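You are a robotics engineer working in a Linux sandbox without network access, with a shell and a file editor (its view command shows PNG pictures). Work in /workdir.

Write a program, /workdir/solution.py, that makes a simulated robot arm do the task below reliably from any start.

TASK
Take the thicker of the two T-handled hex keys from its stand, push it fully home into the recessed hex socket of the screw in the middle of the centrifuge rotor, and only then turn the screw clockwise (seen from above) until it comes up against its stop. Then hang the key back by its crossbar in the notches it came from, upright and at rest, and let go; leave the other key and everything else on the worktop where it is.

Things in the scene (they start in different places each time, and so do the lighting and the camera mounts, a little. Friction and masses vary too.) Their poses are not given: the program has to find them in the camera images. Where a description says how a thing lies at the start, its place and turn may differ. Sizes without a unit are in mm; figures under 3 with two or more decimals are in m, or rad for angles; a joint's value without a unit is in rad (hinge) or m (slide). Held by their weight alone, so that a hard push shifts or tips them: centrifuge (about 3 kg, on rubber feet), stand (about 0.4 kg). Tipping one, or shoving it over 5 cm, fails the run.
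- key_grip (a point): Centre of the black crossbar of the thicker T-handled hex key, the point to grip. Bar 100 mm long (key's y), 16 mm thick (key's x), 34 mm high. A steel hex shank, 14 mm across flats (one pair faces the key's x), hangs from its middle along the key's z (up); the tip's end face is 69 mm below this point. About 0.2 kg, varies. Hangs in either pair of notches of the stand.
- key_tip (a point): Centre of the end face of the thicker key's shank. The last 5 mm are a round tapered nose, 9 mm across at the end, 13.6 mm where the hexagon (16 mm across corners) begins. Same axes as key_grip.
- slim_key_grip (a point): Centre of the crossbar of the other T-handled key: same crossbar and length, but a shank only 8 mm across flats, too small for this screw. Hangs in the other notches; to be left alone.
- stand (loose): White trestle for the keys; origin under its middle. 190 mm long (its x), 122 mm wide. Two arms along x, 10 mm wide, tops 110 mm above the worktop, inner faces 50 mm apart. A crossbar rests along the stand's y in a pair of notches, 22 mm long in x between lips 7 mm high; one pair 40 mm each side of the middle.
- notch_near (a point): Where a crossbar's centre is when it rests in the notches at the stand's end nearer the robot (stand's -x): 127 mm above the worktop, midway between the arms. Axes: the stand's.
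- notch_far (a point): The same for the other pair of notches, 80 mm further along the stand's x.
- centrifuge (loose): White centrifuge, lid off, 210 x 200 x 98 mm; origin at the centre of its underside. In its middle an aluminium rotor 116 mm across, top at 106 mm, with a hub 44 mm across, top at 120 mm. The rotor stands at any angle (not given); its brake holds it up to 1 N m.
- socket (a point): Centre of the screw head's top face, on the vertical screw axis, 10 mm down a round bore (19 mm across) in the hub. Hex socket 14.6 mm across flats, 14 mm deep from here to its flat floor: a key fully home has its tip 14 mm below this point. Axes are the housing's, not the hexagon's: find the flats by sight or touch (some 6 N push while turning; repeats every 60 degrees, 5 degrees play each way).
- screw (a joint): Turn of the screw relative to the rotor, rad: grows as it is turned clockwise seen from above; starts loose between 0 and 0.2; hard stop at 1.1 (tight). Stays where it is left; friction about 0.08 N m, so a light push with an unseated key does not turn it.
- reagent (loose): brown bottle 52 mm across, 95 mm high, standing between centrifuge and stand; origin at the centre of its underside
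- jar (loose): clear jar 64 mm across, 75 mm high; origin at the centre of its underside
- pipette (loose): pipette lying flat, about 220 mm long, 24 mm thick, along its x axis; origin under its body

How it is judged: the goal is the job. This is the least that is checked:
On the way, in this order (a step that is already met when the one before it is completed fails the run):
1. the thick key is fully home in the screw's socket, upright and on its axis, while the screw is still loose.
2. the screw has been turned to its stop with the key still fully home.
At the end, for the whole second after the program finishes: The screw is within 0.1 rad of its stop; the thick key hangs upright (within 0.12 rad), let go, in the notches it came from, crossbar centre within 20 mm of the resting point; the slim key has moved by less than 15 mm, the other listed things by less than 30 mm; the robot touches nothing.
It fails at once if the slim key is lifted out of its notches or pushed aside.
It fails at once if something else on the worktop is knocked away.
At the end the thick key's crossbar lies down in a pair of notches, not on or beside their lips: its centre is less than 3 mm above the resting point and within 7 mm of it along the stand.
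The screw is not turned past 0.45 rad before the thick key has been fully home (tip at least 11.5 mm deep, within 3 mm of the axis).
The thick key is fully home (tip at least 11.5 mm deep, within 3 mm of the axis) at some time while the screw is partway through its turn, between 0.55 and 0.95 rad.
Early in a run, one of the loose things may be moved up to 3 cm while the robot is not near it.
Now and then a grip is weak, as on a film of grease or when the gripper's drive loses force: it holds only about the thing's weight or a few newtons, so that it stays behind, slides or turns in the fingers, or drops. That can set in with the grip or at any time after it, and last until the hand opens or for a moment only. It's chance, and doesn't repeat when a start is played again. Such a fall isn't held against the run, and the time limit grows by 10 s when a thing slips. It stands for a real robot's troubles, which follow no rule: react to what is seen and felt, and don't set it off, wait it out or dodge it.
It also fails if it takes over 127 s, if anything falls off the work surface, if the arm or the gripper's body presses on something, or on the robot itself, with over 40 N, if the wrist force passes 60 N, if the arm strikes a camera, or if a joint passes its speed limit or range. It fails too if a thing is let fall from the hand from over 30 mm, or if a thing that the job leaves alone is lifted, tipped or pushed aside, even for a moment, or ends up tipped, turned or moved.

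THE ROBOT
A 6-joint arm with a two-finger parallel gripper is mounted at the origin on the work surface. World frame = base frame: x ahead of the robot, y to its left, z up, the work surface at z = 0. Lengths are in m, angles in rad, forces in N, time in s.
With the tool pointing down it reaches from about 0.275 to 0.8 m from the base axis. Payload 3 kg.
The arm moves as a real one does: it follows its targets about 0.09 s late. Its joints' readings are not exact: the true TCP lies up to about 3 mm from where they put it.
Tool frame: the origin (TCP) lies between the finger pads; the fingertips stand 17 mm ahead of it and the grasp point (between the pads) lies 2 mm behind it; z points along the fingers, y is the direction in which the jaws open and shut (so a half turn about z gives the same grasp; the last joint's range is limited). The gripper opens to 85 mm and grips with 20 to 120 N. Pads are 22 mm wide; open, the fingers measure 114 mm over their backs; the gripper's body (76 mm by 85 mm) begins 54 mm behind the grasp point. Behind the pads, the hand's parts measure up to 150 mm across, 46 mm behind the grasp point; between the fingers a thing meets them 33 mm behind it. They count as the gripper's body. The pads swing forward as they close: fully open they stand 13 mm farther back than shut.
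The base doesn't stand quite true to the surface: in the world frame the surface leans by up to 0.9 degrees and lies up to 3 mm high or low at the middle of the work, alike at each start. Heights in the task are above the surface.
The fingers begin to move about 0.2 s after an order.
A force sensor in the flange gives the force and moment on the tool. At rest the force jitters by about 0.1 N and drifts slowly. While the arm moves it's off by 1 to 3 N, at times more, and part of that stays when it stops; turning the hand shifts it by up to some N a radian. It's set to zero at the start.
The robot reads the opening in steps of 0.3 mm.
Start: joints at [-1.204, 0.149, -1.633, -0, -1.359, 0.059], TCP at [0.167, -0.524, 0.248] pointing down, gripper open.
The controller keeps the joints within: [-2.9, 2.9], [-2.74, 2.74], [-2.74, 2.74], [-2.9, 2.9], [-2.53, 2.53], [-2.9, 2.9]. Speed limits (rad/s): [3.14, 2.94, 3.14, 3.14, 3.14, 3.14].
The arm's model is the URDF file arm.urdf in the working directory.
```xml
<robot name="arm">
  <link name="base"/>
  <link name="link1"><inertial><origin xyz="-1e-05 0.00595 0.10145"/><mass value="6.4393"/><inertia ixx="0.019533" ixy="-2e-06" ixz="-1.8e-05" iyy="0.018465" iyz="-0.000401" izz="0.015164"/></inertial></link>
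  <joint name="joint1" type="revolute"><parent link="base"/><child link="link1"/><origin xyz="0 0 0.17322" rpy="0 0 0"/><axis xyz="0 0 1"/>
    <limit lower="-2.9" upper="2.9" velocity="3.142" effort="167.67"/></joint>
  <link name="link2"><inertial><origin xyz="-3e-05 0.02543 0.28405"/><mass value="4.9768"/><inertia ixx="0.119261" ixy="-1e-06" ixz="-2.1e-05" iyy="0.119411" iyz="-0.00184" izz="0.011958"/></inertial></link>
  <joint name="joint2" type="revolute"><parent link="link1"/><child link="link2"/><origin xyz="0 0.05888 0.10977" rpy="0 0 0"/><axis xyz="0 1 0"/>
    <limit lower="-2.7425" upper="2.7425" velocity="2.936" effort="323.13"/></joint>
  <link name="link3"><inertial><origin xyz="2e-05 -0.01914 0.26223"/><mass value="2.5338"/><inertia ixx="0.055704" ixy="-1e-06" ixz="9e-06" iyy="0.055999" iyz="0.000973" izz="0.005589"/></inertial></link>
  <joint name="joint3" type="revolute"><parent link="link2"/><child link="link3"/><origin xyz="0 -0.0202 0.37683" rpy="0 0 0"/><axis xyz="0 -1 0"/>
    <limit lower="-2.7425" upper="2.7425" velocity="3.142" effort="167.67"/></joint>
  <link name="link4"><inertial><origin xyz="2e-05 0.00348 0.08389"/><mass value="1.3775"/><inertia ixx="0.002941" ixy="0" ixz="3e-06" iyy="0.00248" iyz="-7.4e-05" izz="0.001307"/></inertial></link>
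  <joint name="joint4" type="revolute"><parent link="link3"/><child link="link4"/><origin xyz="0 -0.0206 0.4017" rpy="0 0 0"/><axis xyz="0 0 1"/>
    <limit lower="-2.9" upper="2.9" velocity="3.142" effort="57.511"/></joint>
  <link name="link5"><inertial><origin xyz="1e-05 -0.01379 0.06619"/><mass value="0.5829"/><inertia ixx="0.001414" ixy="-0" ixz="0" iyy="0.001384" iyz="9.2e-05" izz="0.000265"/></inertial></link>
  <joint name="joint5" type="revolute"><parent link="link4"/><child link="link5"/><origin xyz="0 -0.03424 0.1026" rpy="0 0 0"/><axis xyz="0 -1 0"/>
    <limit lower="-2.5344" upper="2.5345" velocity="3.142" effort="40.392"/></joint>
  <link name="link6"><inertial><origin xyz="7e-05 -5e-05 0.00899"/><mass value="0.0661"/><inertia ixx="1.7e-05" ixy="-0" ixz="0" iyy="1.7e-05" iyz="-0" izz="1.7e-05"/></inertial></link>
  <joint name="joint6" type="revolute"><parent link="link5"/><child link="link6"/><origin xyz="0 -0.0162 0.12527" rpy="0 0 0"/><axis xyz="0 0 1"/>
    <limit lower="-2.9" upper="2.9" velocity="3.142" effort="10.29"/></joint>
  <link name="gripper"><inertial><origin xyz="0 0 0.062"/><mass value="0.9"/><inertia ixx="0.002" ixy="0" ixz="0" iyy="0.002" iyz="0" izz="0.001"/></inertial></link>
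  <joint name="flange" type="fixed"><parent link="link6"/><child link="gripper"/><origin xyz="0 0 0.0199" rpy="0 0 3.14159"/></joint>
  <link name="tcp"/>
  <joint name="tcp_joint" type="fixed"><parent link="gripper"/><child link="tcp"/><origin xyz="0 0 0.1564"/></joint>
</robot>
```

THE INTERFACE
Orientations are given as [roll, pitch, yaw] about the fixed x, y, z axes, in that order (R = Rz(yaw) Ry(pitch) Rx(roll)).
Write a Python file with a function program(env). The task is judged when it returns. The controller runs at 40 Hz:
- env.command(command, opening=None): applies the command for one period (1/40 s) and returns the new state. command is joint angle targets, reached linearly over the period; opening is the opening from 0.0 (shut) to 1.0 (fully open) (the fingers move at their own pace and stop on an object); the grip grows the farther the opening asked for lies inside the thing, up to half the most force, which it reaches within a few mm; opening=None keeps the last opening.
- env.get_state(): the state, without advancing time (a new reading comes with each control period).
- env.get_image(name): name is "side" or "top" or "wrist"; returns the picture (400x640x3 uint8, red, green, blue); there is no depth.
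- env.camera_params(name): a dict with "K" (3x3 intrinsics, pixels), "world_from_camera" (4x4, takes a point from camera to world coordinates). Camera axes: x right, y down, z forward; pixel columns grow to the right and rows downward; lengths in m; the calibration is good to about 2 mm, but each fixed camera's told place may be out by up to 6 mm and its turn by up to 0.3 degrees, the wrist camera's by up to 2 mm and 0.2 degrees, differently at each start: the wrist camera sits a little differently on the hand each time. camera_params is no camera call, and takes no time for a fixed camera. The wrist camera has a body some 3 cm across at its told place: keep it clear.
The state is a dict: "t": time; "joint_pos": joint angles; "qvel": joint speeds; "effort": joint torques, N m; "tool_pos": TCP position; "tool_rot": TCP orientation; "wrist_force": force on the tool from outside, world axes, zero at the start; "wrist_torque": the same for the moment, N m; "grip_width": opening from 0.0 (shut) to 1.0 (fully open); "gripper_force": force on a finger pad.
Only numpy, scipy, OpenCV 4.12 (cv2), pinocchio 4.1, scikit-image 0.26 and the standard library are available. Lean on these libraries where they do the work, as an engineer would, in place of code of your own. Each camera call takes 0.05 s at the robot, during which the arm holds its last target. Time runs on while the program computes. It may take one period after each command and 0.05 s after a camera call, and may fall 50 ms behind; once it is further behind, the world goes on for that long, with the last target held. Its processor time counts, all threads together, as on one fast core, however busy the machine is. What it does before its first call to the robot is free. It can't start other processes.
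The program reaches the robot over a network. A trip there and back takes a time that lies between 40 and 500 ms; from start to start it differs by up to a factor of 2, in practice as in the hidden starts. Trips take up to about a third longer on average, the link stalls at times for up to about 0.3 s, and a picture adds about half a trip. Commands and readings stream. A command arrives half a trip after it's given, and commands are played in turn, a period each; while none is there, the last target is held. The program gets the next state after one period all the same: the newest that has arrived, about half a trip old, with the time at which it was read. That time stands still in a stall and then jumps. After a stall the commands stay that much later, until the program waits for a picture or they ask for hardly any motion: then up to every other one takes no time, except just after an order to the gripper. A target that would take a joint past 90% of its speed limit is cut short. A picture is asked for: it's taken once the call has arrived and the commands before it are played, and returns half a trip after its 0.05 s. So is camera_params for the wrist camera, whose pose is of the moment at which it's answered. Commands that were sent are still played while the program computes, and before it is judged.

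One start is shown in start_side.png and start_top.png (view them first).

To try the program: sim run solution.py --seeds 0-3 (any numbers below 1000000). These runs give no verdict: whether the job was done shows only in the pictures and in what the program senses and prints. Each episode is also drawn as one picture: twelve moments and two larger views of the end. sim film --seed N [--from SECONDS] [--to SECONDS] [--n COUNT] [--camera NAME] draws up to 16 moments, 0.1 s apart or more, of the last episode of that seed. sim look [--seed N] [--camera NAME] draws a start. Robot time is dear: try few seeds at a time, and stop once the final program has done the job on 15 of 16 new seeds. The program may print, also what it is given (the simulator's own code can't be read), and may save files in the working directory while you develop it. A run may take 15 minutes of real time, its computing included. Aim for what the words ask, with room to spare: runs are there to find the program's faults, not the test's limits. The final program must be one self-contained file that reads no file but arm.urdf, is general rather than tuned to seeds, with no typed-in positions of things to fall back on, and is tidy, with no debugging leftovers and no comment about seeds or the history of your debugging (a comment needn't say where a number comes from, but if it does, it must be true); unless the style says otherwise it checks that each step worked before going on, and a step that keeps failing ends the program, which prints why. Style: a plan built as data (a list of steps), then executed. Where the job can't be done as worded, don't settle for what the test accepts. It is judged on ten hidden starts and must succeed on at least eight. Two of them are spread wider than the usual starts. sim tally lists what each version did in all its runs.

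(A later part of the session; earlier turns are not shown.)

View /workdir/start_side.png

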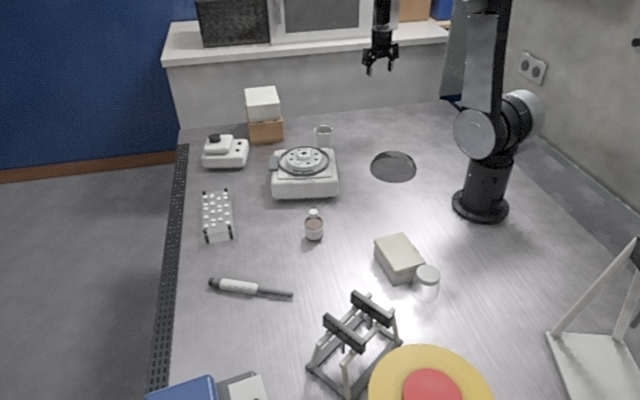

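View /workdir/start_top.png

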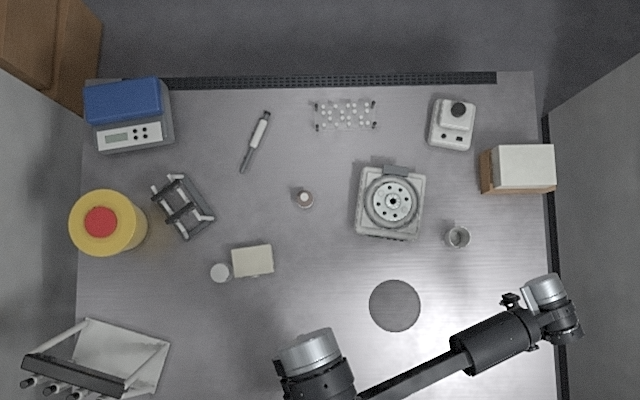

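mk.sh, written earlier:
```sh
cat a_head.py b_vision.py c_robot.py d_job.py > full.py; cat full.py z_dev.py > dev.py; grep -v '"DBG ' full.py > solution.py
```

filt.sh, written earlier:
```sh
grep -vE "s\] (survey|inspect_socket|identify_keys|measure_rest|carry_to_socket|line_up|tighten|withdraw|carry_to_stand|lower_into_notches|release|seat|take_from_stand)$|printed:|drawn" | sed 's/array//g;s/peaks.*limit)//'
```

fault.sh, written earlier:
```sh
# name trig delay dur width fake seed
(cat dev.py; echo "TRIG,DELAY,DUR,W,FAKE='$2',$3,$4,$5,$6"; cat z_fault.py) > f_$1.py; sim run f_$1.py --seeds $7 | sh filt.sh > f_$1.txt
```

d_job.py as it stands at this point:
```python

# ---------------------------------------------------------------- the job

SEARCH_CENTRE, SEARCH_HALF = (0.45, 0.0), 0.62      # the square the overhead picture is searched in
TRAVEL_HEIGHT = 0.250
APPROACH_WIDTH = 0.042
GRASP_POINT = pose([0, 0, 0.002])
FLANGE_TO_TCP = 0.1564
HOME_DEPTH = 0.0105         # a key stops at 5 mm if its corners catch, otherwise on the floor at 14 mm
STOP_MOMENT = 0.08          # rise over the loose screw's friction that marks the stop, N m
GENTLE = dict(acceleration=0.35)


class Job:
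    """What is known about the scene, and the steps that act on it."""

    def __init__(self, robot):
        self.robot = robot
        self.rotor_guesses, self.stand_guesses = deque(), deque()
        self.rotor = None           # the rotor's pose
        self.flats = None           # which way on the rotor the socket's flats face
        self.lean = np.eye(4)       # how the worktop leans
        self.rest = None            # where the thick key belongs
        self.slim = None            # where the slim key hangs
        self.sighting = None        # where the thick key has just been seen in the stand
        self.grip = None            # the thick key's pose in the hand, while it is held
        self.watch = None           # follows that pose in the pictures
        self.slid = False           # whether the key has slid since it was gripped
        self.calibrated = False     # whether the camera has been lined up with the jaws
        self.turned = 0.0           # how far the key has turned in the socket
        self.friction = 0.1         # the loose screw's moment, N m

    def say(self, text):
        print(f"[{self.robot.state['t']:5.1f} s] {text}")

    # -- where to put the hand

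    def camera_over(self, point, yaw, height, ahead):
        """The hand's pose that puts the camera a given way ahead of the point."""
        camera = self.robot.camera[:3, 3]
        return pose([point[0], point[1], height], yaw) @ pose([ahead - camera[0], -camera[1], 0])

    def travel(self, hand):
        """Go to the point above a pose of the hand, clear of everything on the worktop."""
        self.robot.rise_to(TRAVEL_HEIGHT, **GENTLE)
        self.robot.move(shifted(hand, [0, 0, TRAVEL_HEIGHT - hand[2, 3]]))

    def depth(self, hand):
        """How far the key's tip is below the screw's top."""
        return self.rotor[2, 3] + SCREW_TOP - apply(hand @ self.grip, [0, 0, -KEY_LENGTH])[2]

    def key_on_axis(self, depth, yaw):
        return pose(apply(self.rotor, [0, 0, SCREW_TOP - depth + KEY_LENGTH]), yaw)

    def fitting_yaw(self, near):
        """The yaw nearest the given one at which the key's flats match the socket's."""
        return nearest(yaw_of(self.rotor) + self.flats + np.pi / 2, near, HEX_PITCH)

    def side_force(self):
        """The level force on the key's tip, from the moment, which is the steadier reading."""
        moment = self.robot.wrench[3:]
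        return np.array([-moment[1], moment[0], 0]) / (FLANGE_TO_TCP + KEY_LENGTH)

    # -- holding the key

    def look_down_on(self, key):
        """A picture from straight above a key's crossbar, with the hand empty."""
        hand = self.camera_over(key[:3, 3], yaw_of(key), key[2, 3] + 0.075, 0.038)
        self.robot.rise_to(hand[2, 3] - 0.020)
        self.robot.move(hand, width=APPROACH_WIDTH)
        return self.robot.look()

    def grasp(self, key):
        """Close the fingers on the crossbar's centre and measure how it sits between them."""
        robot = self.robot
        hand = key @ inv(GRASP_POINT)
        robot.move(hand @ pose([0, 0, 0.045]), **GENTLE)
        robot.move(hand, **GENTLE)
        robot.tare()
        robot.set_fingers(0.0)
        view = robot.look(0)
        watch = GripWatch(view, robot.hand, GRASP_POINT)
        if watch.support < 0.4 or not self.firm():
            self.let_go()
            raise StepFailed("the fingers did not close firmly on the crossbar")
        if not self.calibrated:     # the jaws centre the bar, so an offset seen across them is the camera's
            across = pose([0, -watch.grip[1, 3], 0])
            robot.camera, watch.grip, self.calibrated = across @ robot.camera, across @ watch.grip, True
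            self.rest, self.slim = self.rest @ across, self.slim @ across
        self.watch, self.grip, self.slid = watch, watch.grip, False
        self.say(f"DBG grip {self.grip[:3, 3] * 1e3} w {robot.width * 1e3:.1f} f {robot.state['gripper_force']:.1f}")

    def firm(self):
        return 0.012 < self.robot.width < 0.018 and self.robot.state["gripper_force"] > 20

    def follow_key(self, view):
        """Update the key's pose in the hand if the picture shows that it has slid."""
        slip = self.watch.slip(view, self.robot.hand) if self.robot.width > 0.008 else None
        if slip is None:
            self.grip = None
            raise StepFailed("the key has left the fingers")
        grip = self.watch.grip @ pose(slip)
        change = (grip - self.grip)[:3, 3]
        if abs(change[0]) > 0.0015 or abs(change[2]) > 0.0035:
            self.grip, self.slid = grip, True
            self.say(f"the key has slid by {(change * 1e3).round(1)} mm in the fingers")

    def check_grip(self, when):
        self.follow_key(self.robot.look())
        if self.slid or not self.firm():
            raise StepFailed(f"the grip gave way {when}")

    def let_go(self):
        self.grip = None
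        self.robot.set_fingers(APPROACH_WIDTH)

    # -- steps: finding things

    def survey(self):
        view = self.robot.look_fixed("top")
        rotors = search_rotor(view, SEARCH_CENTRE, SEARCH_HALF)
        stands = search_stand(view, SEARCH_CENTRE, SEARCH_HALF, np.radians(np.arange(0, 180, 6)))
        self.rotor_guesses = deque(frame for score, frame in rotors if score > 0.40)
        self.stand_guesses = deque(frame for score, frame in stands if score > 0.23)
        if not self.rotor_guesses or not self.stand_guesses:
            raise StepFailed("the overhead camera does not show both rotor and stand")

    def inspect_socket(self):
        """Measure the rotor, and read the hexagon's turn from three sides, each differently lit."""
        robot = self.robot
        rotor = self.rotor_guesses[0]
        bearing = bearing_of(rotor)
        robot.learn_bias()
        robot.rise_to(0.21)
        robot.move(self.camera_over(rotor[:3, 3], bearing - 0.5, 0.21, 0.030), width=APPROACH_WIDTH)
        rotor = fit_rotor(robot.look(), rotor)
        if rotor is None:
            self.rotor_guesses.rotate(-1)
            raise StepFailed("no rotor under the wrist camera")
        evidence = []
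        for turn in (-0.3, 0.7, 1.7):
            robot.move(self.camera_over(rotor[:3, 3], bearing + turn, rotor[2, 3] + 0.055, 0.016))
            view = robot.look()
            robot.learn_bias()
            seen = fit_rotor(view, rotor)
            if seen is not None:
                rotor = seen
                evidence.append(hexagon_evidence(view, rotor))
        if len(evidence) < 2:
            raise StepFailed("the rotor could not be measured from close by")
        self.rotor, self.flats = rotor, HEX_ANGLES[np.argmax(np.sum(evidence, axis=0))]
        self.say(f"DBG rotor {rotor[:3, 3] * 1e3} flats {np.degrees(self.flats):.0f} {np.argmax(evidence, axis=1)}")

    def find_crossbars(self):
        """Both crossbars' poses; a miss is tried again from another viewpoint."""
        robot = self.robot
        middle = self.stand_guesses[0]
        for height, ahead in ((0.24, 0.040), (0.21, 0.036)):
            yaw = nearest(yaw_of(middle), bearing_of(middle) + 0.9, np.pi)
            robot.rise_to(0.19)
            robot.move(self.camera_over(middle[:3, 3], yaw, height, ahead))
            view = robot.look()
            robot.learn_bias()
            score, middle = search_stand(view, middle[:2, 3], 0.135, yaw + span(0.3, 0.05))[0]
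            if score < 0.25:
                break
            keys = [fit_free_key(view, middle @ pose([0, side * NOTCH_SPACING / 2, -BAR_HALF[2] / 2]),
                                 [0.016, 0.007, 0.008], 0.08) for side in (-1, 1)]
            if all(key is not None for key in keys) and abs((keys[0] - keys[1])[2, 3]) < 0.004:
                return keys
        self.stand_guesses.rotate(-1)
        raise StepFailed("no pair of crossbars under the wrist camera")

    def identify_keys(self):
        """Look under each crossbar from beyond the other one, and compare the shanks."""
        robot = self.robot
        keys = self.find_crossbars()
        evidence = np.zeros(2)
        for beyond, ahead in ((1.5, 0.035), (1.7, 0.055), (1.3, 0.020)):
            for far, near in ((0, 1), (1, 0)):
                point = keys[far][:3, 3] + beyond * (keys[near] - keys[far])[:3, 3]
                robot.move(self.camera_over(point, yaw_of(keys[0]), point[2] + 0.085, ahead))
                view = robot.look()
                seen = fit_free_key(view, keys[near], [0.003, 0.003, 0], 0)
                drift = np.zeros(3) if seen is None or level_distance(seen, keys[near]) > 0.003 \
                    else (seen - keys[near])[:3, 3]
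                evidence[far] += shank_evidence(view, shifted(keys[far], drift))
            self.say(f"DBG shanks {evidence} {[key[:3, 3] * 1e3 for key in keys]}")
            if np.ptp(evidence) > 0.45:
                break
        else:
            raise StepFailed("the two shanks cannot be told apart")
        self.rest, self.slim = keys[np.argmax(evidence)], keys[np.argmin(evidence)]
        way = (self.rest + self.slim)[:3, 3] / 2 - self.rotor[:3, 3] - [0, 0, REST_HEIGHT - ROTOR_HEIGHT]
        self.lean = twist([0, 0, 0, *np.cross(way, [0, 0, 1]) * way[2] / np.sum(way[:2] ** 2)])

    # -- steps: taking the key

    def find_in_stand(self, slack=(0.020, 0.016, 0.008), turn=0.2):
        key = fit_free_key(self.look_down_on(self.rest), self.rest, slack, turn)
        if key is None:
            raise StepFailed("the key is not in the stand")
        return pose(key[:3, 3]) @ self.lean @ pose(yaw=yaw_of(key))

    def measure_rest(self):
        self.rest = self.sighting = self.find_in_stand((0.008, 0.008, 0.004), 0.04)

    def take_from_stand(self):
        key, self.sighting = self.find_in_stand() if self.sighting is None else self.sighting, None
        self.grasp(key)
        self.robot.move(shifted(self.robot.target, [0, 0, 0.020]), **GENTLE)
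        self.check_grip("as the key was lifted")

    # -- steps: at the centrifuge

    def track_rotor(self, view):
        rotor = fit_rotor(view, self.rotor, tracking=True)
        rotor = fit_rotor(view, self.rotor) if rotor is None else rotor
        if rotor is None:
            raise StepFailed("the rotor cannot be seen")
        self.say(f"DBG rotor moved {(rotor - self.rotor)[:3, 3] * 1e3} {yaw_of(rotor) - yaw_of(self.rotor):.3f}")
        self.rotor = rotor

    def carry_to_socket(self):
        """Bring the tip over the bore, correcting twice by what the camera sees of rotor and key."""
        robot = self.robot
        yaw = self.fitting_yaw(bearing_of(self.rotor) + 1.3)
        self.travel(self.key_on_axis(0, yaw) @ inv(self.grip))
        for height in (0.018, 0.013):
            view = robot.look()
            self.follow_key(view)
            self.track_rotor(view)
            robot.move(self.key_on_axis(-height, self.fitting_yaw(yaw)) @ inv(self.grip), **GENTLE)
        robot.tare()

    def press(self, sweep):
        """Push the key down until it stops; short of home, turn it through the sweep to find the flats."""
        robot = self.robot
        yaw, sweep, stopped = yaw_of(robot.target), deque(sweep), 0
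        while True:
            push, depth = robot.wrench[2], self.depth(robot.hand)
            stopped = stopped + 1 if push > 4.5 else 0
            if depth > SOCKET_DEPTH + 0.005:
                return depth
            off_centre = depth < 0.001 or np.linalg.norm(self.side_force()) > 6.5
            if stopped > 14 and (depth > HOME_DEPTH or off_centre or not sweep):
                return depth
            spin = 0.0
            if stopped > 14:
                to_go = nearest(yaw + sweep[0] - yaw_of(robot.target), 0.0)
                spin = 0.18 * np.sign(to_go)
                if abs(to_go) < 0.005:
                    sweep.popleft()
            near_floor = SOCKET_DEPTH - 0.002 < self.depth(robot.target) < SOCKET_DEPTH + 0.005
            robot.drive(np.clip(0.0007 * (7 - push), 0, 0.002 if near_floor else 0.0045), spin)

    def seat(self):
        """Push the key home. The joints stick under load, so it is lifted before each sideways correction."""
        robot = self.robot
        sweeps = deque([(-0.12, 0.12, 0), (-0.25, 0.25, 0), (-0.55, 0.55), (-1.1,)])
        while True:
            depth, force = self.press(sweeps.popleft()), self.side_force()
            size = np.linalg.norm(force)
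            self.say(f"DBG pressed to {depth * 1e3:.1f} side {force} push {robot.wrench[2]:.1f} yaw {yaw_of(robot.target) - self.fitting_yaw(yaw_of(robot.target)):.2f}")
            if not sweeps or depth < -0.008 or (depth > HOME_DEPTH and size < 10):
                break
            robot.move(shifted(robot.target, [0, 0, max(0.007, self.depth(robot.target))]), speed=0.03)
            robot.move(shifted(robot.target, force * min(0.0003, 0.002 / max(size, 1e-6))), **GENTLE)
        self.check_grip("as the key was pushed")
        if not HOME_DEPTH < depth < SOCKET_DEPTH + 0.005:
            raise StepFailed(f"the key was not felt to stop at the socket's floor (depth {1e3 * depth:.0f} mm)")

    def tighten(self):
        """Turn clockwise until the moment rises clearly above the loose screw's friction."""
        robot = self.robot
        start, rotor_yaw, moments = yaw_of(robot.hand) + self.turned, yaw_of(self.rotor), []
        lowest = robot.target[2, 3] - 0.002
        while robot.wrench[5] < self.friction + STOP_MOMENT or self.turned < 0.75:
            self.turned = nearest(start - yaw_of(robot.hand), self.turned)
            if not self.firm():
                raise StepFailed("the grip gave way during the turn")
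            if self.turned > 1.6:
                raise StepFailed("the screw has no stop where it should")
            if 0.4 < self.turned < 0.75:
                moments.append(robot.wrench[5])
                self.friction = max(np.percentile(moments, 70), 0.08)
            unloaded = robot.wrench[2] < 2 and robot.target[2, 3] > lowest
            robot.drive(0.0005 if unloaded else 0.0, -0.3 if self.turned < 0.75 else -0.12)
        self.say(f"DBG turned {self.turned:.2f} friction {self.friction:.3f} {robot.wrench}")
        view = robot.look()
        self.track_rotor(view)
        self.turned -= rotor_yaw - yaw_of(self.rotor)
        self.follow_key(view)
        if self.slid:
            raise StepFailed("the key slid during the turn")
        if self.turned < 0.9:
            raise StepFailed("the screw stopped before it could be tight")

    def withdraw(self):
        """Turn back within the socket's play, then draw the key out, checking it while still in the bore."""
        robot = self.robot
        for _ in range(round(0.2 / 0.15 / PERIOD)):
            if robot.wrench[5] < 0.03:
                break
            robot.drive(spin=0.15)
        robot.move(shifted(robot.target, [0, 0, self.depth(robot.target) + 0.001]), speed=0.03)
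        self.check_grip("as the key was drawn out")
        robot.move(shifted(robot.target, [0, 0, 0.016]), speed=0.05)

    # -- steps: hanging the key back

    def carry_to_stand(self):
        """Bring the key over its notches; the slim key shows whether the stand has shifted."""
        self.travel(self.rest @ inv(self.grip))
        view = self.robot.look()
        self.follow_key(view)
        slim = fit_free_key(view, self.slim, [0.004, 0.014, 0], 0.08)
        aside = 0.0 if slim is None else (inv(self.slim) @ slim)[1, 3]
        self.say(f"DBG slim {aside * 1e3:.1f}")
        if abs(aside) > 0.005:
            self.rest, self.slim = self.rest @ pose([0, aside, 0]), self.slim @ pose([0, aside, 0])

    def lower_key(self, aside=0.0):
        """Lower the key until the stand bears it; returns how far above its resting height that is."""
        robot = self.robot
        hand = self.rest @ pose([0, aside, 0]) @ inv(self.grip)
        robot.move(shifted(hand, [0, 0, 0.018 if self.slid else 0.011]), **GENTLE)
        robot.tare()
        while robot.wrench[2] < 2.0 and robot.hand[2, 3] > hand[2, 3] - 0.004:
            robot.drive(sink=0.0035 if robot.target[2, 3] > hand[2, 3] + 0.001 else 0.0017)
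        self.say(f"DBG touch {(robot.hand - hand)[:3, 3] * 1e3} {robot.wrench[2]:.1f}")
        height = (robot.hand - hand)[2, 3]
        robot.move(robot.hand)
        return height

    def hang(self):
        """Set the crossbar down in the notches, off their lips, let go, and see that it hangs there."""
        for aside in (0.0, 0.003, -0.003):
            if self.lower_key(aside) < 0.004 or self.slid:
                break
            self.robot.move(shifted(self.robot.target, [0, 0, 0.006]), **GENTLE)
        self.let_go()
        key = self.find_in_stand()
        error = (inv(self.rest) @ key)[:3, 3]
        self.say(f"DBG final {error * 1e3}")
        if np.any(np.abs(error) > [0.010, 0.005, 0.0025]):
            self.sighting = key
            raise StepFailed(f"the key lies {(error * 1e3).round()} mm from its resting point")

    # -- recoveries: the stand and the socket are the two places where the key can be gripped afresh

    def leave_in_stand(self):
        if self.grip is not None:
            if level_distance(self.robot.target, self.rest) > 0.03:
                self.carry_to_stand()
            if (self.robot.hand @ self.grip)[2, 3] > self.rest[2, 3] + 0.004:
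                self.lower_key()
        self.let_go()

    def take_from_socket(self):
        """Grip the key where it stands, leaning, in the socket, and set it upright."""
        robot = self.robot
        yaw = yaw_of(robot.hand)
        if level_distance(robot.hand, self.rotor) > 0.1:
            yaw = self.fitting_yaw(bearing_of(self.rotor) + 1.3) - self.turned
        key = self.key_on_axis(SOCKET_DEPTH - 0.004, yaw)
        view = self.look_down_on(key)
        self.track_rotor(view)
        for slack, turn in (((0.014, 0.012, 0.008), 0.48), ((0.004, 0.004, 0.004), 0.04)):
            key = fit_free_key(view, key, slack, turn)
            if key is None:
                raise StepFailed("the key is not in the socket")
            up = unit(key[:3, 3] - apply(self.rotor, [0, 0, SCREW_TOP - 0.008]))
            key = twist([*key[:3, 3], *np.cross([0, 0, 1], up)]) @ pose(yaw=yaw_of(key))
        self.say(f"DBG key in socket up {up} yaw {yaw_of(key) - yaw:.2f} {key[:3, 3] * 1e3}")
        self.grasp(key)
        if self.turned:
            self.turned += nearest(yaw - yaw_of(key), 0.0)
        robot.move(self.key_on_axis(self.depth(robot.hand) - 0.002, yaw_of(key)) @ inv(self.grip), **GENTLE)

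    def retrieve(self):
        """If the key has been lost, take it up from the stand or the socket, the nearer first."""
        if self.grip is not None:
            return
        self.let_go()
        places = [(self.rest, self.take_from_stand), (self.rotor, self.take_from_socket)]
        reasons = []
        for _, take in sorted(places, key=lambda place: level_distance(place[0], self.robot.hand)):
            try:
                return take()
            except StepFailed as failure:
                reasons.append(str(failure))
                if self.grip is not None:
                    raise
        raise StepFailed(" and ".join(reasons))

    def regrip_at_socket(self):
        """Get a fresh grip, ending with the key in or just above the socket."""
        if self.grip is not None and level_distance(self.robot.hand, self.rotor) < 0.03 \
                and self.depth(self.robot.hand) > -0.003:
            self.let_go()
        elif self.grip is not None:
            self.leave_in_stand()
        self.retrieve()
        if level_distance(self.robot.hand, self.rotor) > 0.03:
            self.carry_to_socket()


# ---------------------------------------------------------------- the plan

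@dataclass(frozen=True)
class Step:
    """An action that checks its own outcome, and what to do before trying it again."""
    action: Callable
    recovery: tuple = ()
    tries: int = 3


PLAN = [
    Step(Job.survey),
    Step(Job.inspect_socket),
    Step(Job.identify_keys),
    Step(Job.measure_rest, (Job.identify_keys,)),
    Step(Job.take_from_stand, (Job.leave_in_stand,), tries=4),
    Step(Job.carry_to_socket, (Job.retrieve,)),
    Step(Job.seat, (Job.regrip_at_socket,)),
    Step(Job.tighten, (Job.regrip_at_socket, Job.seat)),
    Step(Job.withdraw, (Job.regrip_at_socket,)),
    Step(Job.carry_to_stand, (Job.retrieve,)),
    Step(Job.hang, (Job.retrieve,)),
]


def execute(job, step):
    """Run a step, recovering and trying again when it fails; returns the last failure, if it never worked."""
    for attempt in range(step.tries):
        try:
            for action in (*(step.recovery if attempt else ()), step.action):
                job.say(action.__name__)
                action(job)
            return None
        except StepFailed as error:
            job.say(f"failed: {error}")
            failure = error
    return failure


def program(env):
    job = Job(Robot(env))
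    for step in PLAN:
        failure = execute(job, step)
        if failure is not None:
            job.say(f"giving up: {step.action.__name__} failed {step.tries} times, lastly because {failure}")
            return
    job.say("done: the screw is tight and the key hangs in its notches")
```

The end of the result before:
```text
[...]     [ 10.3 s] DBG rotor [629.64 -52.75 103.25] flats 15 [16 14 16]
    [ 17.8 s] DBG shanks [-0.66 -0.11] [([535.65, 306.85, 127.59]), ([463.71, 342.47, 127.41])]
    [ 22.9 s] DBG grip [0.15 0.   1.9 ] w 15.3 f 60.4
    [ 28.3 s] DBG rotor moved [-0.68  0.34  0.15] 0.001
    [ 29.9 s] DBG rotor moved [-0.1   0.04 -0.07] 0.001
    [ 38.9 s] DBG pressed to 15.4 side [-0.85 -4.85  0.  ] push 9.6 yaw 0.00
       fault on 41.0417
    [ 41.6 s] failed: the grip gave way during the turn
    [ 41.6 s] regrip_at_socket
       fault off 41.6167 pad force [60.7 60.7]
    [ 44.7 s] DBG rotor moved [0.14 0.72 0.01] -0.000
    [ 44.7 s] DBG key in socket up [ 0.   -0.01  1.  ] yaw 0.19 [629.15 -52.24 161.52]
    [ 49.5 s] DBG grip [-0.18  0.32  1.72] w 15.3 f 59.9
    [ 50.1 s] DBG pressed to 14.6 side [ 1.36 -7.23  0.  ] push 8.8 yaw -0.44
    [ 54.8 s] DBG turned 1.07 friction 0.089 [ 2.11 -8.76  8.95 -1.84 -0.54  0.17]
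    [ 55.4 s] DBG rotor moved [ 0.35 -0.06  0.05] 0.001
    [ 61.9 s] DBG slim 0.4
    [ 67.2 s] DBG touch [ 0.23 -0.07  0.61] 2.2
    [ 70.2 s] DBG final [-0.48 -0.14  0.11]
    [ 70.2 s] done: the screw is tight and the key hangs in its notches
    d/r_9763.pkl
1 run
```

```bash
cd /workdir; python - <<'E'
s=open('d_job.py').read()
s=s.replace("Step(Job.hang, (Job.retrieve,))","Step(Job.hang, (Job.retrieve, Job.carry_to_stand))")
s=s.replace('''        self.turned = 0.0           # how far the key has turned in the socket
''','''        self.socket_yaw = None      # the key's yaw when it was last at the socket
        self.loose_yaw = None       # the key's yaw on the rotor before the screw was turned
''')
s=s.replace('''        """Go to the point above a pose of the hand, clear of everything on the worktop."""
        self.robot.rise_to(TRAVEL_HEIGHT, **GENTLE)
''','''        """Carry the key straight up, then over the worktop to above a pose of the hand."""
        self.robot.rise_to(TRAVEL_HEIGHT, **GENTLE)
        self.check_held(self.robot.width > 0.008)
''')
s=s.replace('''        slip = self.watch.slip(view, self.robot.hand) if self.robot.width > 0.008 else None
        if slip is None:
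            self.grip = None
            raise StepFailed("the key has left the fingers")
''','''        self.check_held(self.robot.width > 0.008)
        slip = self.watch.slip(view, self.robot.hand)
        self.check_held(slip is not None or self.firm())
        if slip is None:
            self.slid = True
            return
''')
s=s.replace('''    def follow_key(''','''    def check_held(self, held):
        if not held:
            self.grip = None
            raise StepFailed("the key has left the fingers")

    def follow_key(''')
s=s.replace("        yaw = self.fitting_yaw(bearing_of(self.rotor) + 1.3)\n        self.travel","        yaw = self.socket_yaw = self.fitting_yaw(bearing_of(self.rotor) + 1.3)\n        self.travel")
a=s.index("    def tighten"); b=s.index("    def withdraw")
s=s[:a]+'''    def turned(self):
        """How far the key has gone clockwise on the rotor since the turn began."""
        return nearest(self.loose_yaw - yaw_of(self.robot.hand) + yaw_of(self.rotor), 0.0)

    def tighten(self):
        """Turn clockwise until the moment rises clearly above the loose screw's friction."""
        robot = self.robot
        if self.loose_yaw is None:
            self.loose_yaw = yaw_of(robot.hand) - yaw_of(self.rotor)
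        lowest, moments = robot.target[2, 3] - 0.002, []
        while (turned := self.turned()) < 0.75 or robot.wrench[5] < self.friction + STOP_MOMENT:
            if not self.firm():
                raise StepFailed("the grip gave way during the turn")
            if turned > 1.6:
                raise StepFailed("the screw has no stop where it should")
            if 0.4 < turned < 0.75:
                moments.append(robot.wrench[5])
                self.friction = max(np.percentile(moments, 70), 0.08)
            unloaded = robot.wrench[2] < 2 and robot.target[2, 3] > lowest
            robot.drive(0.0005 if unloaded else 0.0, -0.3 if turned < 0.75 else -0.12)
        self.say(f"the stop is felt after {turned:.2f} rad, at {robot.wrench[5]:.2f} N m")
        self.say(f"DBG friction {self.friction:.3f} {robot.wrench}")
        view = robot.look()
        self.track_rotor(view)
        self.follow_key(view)
        if self.slid:
            raise StepFailed("the key slid during the turn")
        if self.turned() < 0.95:
            raise StepFailed("the screw stopped before it could be tight")

'''+s[b:]
s=s.replace('''            robot.drive(spin=0.15)
''','''            robot.drive(spin=0.15)
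        self.socket_yaw = yaw_of(robot.target)
''')
s=s.replace('''        yaw = yaw_of(robot.hand)
        if level_distance(robot.hand, self.rotor) > 0.1:
            yaw = self.fitting_yaw(bearing_of(self.rotor) + 1.3) - self.turned
        key = self.key_on_axis(SOCKET_DEPTH - 0.004, yaw)
''','''        if level_distance(robot.hand, self.rotor) < 0.02:
            self.socket_yaw = yaw_of(robot.hand)
        key = self.key_on_axis(SOCKET_DEPTH - 0.004, self.socket_yaw)
''').replace('''        if self.turned:
            self.turned += nearest(yaw - yaw_of(key), 0.0)
''','').replace("yaw_of(key) - yaw:.2f","yaw_of(key) - self.socket_yaw:.2f")
s=s.replace('''        if not HOME_DEPTH < depth < SOCKET_DEPTH + 0.005:
            raise StepFailed(f"the key was not felt to stop at the socket's floor (depth {1e3 * depth:.0f} mm)")
''','''        if not HOME_DEPTH < depth < SOCKET_DEPTH + 0.005:
            raise StepFailed(f"the key was not felt to stop at the socket's floor (depth {1e3 * depth:.0f} mm)")
        self.say(f"the key is home, {1e3 * depth:.1f} mm deep")
''')
s=s.replace('''mm from its resting point")
''','''mm from its resting point")
        self.say(f"the key hangs {(error * 1e3).round(1)} mm from where it was taken")
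''').replace('''        self.say(f"DBG final {error * 1e3}")\n''','')
open('d_job.py','w').write(s)
E
sh mk.sh
(cat dev.py; cat <<'E'
_i=Job.inspect_socket
def bad(self): _i(self); self.flats+=0.45
PLAN[1]=Step(bad)
E
) > f_f.py
sh fault.sh a take_from_stand 3.3 99 15.9 True 13 & sh fault.sh c take_from_stand 3.0 99 16.3 True 8 & sh fault.sh d carry_to_socket 2.0 0.1 16.3 True 10 & wait; sh fault.sh e seat 1.0 99 15.93 True 11 & sim run f_f.py --seeds 14 | sh filt.sh > f_f.txt; wait; for i in a c d e f; do echo == $i; cat f_$i.txt; done
```

```text
== a
seed 13: ran (73.65 s, 3.57 s of it while the program computed)
  : {'wrist_N': 12.96, 'joint_speed': 0.53}
    [ 10.3 s] DBG rotor [ 587.9  -137.07  101.94] flats 43 [45 43 43]
    [ 18.1 s] DBG shanks [-0.75  0.62] [([527.8 , 246.25, 128.38]), ([478.59, 305.94, 128.35])]
    [ 23.3 s] DBG grip [-0.17  0.    1.75] w 15.3 f 60.0
       fault on 23.35
    [ 24.7 s] the key has slid by [ -2.   0. -26.] mm in the fingers
    [ 24.7 s] failed: the grip gave way as the key was lifted
    [ 24.7 s] leave_in_stand
       fault off 24.1333 pad force [60.6  5.9]
    [ 31.9 s] DBG grip [ 0.14 -0.01  1.92] w 15.3 f 60.0
    [ 37.5 s] DBG rotor moved [-0.69 -0.16  0.08] 0.002
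    [ 39.1 s] DBG rotor moved [-0.21  0.64  0.08] -0.000
    [ 47.6 s] DBG pressed to 14.9 side [-2.19  0.49  0.  ] push 10.4 yaw -0.00
    [ 48.3 s] the key is home, 14.9 mm deep
    [ 54.1 s] the stop is felt after 1.17 rad, at 0.17 N m
    [ 54.1 s] DBG friction 0.090 [-3.39  2.21 12.59  0.37  1.01  0.17]
    [ 54.8 s] DBG rotor moved [ 0.02  0.28 -0.67] -0.000
    [ 61.6 s] DBG slim 0.0
    [ 67.9 s] DBG touch [ 0.32 -0.05 -0.92] 2.4
    [ 70.9 s] the key hangs [ 0.3 -0.4 -0.3] mm from where it was taken
    [ 70.9 s] done: the screw is tight and the key hangs in its notches
    d/r_6943.pkl
1 run
== c
seed 8: ran (71.69 s, 3.5 s of it while the program computed)
  : {'wrist_N': 27.78, 'joint_speed': 0.53}
    [  9.9 s] DBG rotor [ 523.54 -176.39  100.88] flats 13 [13 12 13]
    [ 17.6 s] DBG shanks [ 0.36 -0.55] [([542.13, 203.21, 125.13]), ([483.01, 254.88, 127.01])]
       fault on 21.9
    [ 22.5 s] DBG grip [-0.1   0.    2.06] w 16.2 f 60.0
    [ 23.8 s] the key has slid by [ -1.   0. -23.] mm in the fingers
    [ 23.8 s] failed: the grip gave way as the key was lifted
    [ 23.8 s] leave_in_stand
       fault off 23.3 pad force [59.4  0.2]
    [ 31.3 s] DBG grip [ 0.43 -0.11  1.99] w 15.3 f 60.0
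    [ 36.7 s] DBG rotor moved [ 1.72 -0.77  0.14] 0.001
    [ 38.4 s] DBG rotor moved [-0.4   0.28  0.06] 0.001
    [ 46.7 s] DBG pressed to 14.4 side [-2.11  0.84  0.  ] push 11.5 yaw 0.00
    [ 47.5 s] the key is home, 14.4 mm deep
    [ 53.0 s] the stop is felt after 1.15 rad, at 0.17 N m
    [ 53.0 s] DBG friction 0.085 [-8.67 12.87 24.35  2.97  2.17  0.17]
    [ 53.7 s] DBG rotor moved [-0.7   0.74 -0.  ] 0.003
    [ 60.4 s] DBG slim 1.3
    [ 65.9 s] DBG touch [ 0.13 -0.22  0.31] 2.4
    [ 69.0 s] the key hangs [-0.  -0.8  0.7] mm from where it was taken
    [ 69.0 s] done: the screw is tight and the key hangs in its notches
    d/r_4599.pkl
1 run
== d
seed 10: ran (44.06 s, 6.01 s of it while the program computed)
  : {'wrist_N': 7.46, 'joint_speed': 0.55}
    [  9.4 s] DBG rotor [ 480.3  -276.85   98.49] flats 28 [28 28 28]
    [ 17.2 s] DBG shanks [ 0.18 -0.78] [([578.72, 191.51, 123.48]), ([498.92, 188.14, 124.74])]
    [ 21.9 s] DBG grip [-0.92  0.    2.  ] w 15.3 f 60.0
       fault on 25.1417
       fault off 25.2333 pad force [58.6]
    [ 27.6 s] failed: the key has left the fingers
    [ 27.6 s] retrieve
    [ 29.8 s] DBG rotor moved [ 0.66  0.49 -0.09] 0.000
    [ 34.4 s] failed: the key is not in the socket and the key is not in the stand
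    [ 34.4 s] retrieve
    [ 41.3 s] DBG rotor moved [ 0.1  -0.08  0.06] -0.000
    [ 41.3 s] failed: the key is not in the stand and the key is not in the socket
    [ 41.3 s] giving up: carry_to_socket failed 3 times, lastly because the key is not in the stand and the key is not in the socket
    d/r_9466.pkl
1 run
== e
seed 11: ran (75.08 s, 3.89 s of it while the program computed)
  : {'wrist_N': 18.46, 'joint_speed': 0.52}
    [  9.5 s] DBG rotor [ 450.93 -210.29   99.2 ] flats 28 [28 27 29]
    [ 16.9 s] DBG shanks [-0.56  0.32] [([524.47, 179.44, 124.65]), ([448.22, 199.77, 125.43])]
    [ 22.2 s] DBG grip [0.48 0.   2.21] w 15.3 f 60.0
    [ 27.6 s] DBG rotor moved [-0.04 -0.13  0.42] -0.001
    [ 29.4 s] DBG rotor moved [-0.54  0.33 -0.03] 0.001
       fault on 30.9417
    [ 40.0 s] DBG pressed to 19.0 side [ 0.04 -0.03  0.  ] push 1.3 yaw 0.00
    [ 40.6 s] the key has slid by [0. 0. 7.] mm in the fingers
    [ 40.6 s] failed: the grip gave way as the key was pushed
    [ 40.6 s] regrip_at_socket
       fault off 40.15 pad force [58.6 58.6  0.   0.1  0.1  0.1  0.1  0.1  0.1  0.1  0.1  0.1  0.1  0.1
      0.1  0.1  0.1  0.1  0. ]
    [ 43.7 s] DBG rotor moved [ 0.04 -0.03 -0.35] 0.000
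    [ 43.7 s] DBG key in socket up [ 0.   -0.01  1.  ] yaw 0.00 [ 450.62 -210.77  159.14]
    [ 48.6 s] DBG grip [0.47 0.04 2.15] w 15.3 f 60.0
    [ 49.2 s] DBG pressed to 12.8 side [-3.57 -6.38  0.  ] push 6.1 yaw 0.00
    [ 49.9 s] the key is home, 12.8 mm deep
    [ 55.8 s] the stop is felt after 1.17 rad, at 0.19 N m
    [ 55.8 s] DBG friction 0.110 [-11.96   6.28  12.71   1.25   2.7    0.19]
    [ 56.6 s] DBG rotor moved [-0.95  2.19  0.57] -0.000
    [ 63.9 s] DBG slim 0.0
    [ 69.2 s] DBG touch [-0.09  0.22  0.46] 2.4
    [ 72.3 s] the key hangs [-0.5 -0.   0.2] mm from where it was taken
    [ 72.3 s] done: the screw is tight and the key hangs in its notches
    d/r_9621.pkl
1 run
== f
seed 14: ran (78.23 s, 5.51 s of it while the program computed)
  : {'wrist_N': 18.07, 'joint_speed': 0.53}
    [  0.2 s] bad
    [ 10.2 s] DBG rotor [ 560.93 -221.05  100.52] flats 12 [14 11 12]
    [ 17.9 s] DBG shanks [-0.77  0.24] [([511.77, 147.61, 125.74]), ([435.47, 124.11, 124.91])]
    [ 23.4 s] DBG grip [0.24 0.   1.92] w 15.3 f 59.7
    [ 28.8 s] DBG rotor moved [-0.32  0.29 -0.08] 0.001
    [ 30.5 s] DBG rotor moved [0.02 0.04 0.04] 0.001
    [ 38.3 s] DBG pressed to 10.6 side [-0.59 -4.87  0.  ] push 6.3 yaw -0.09
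    [ 39.0 s] the key is home, 10.6 mm deep
    [ 48.5 s] failed: the screw has no stop where it should
    [ 48.5 s] regrip_at_socket
    [ 51.8 s] DBG rotor moved [ 0.12  2.03 -0.14] -0.000
    [ 51.8 s] DBG key in socket up [ 0.   -0.03  1.  ] yaw 0.02 [ 561.03 -220.66  162.5 ]
    [ 56.8 s] DBG grip [0.1  0.02 1.31] w 15.3 f 59.8
    [ 57.7 s] DBG pressed to 13.2 side [ -1.93 -11.72   0.  ] push 11.6 yaw 0.35
    [ 62.1 s] DBG pressed to 11.0 side [-11.08   5.64   0.  ] push 9.1 yaw 0.35
    [ 65.5 s] DBG pressed to 6.2 side [-0.24  8.2   0.  ] push 12.4 yaw 0.35
    [ 66.6 s] DBG pressed to 6.2 side [7.66 5.46 0.  ] push 11.4 yaw 0.35
    [ 67.3 s] failed: the key was not felt to stop at the socket's floor (depth 6 mm)
    [ 67.3 s] regrip_at_socket
    [ 70.5 s] DBG rotor moved [-0.8   1.05 -0.07] -0.007
    [ 75.3 s] failed: the key is not in the socket and the key is not in the stand
    [ 75.3 s] giving up: tighten failed 3 times, lastly because the key is not in the socket and the key is not in the stand
    d/r_3802.pkl
1 run
```

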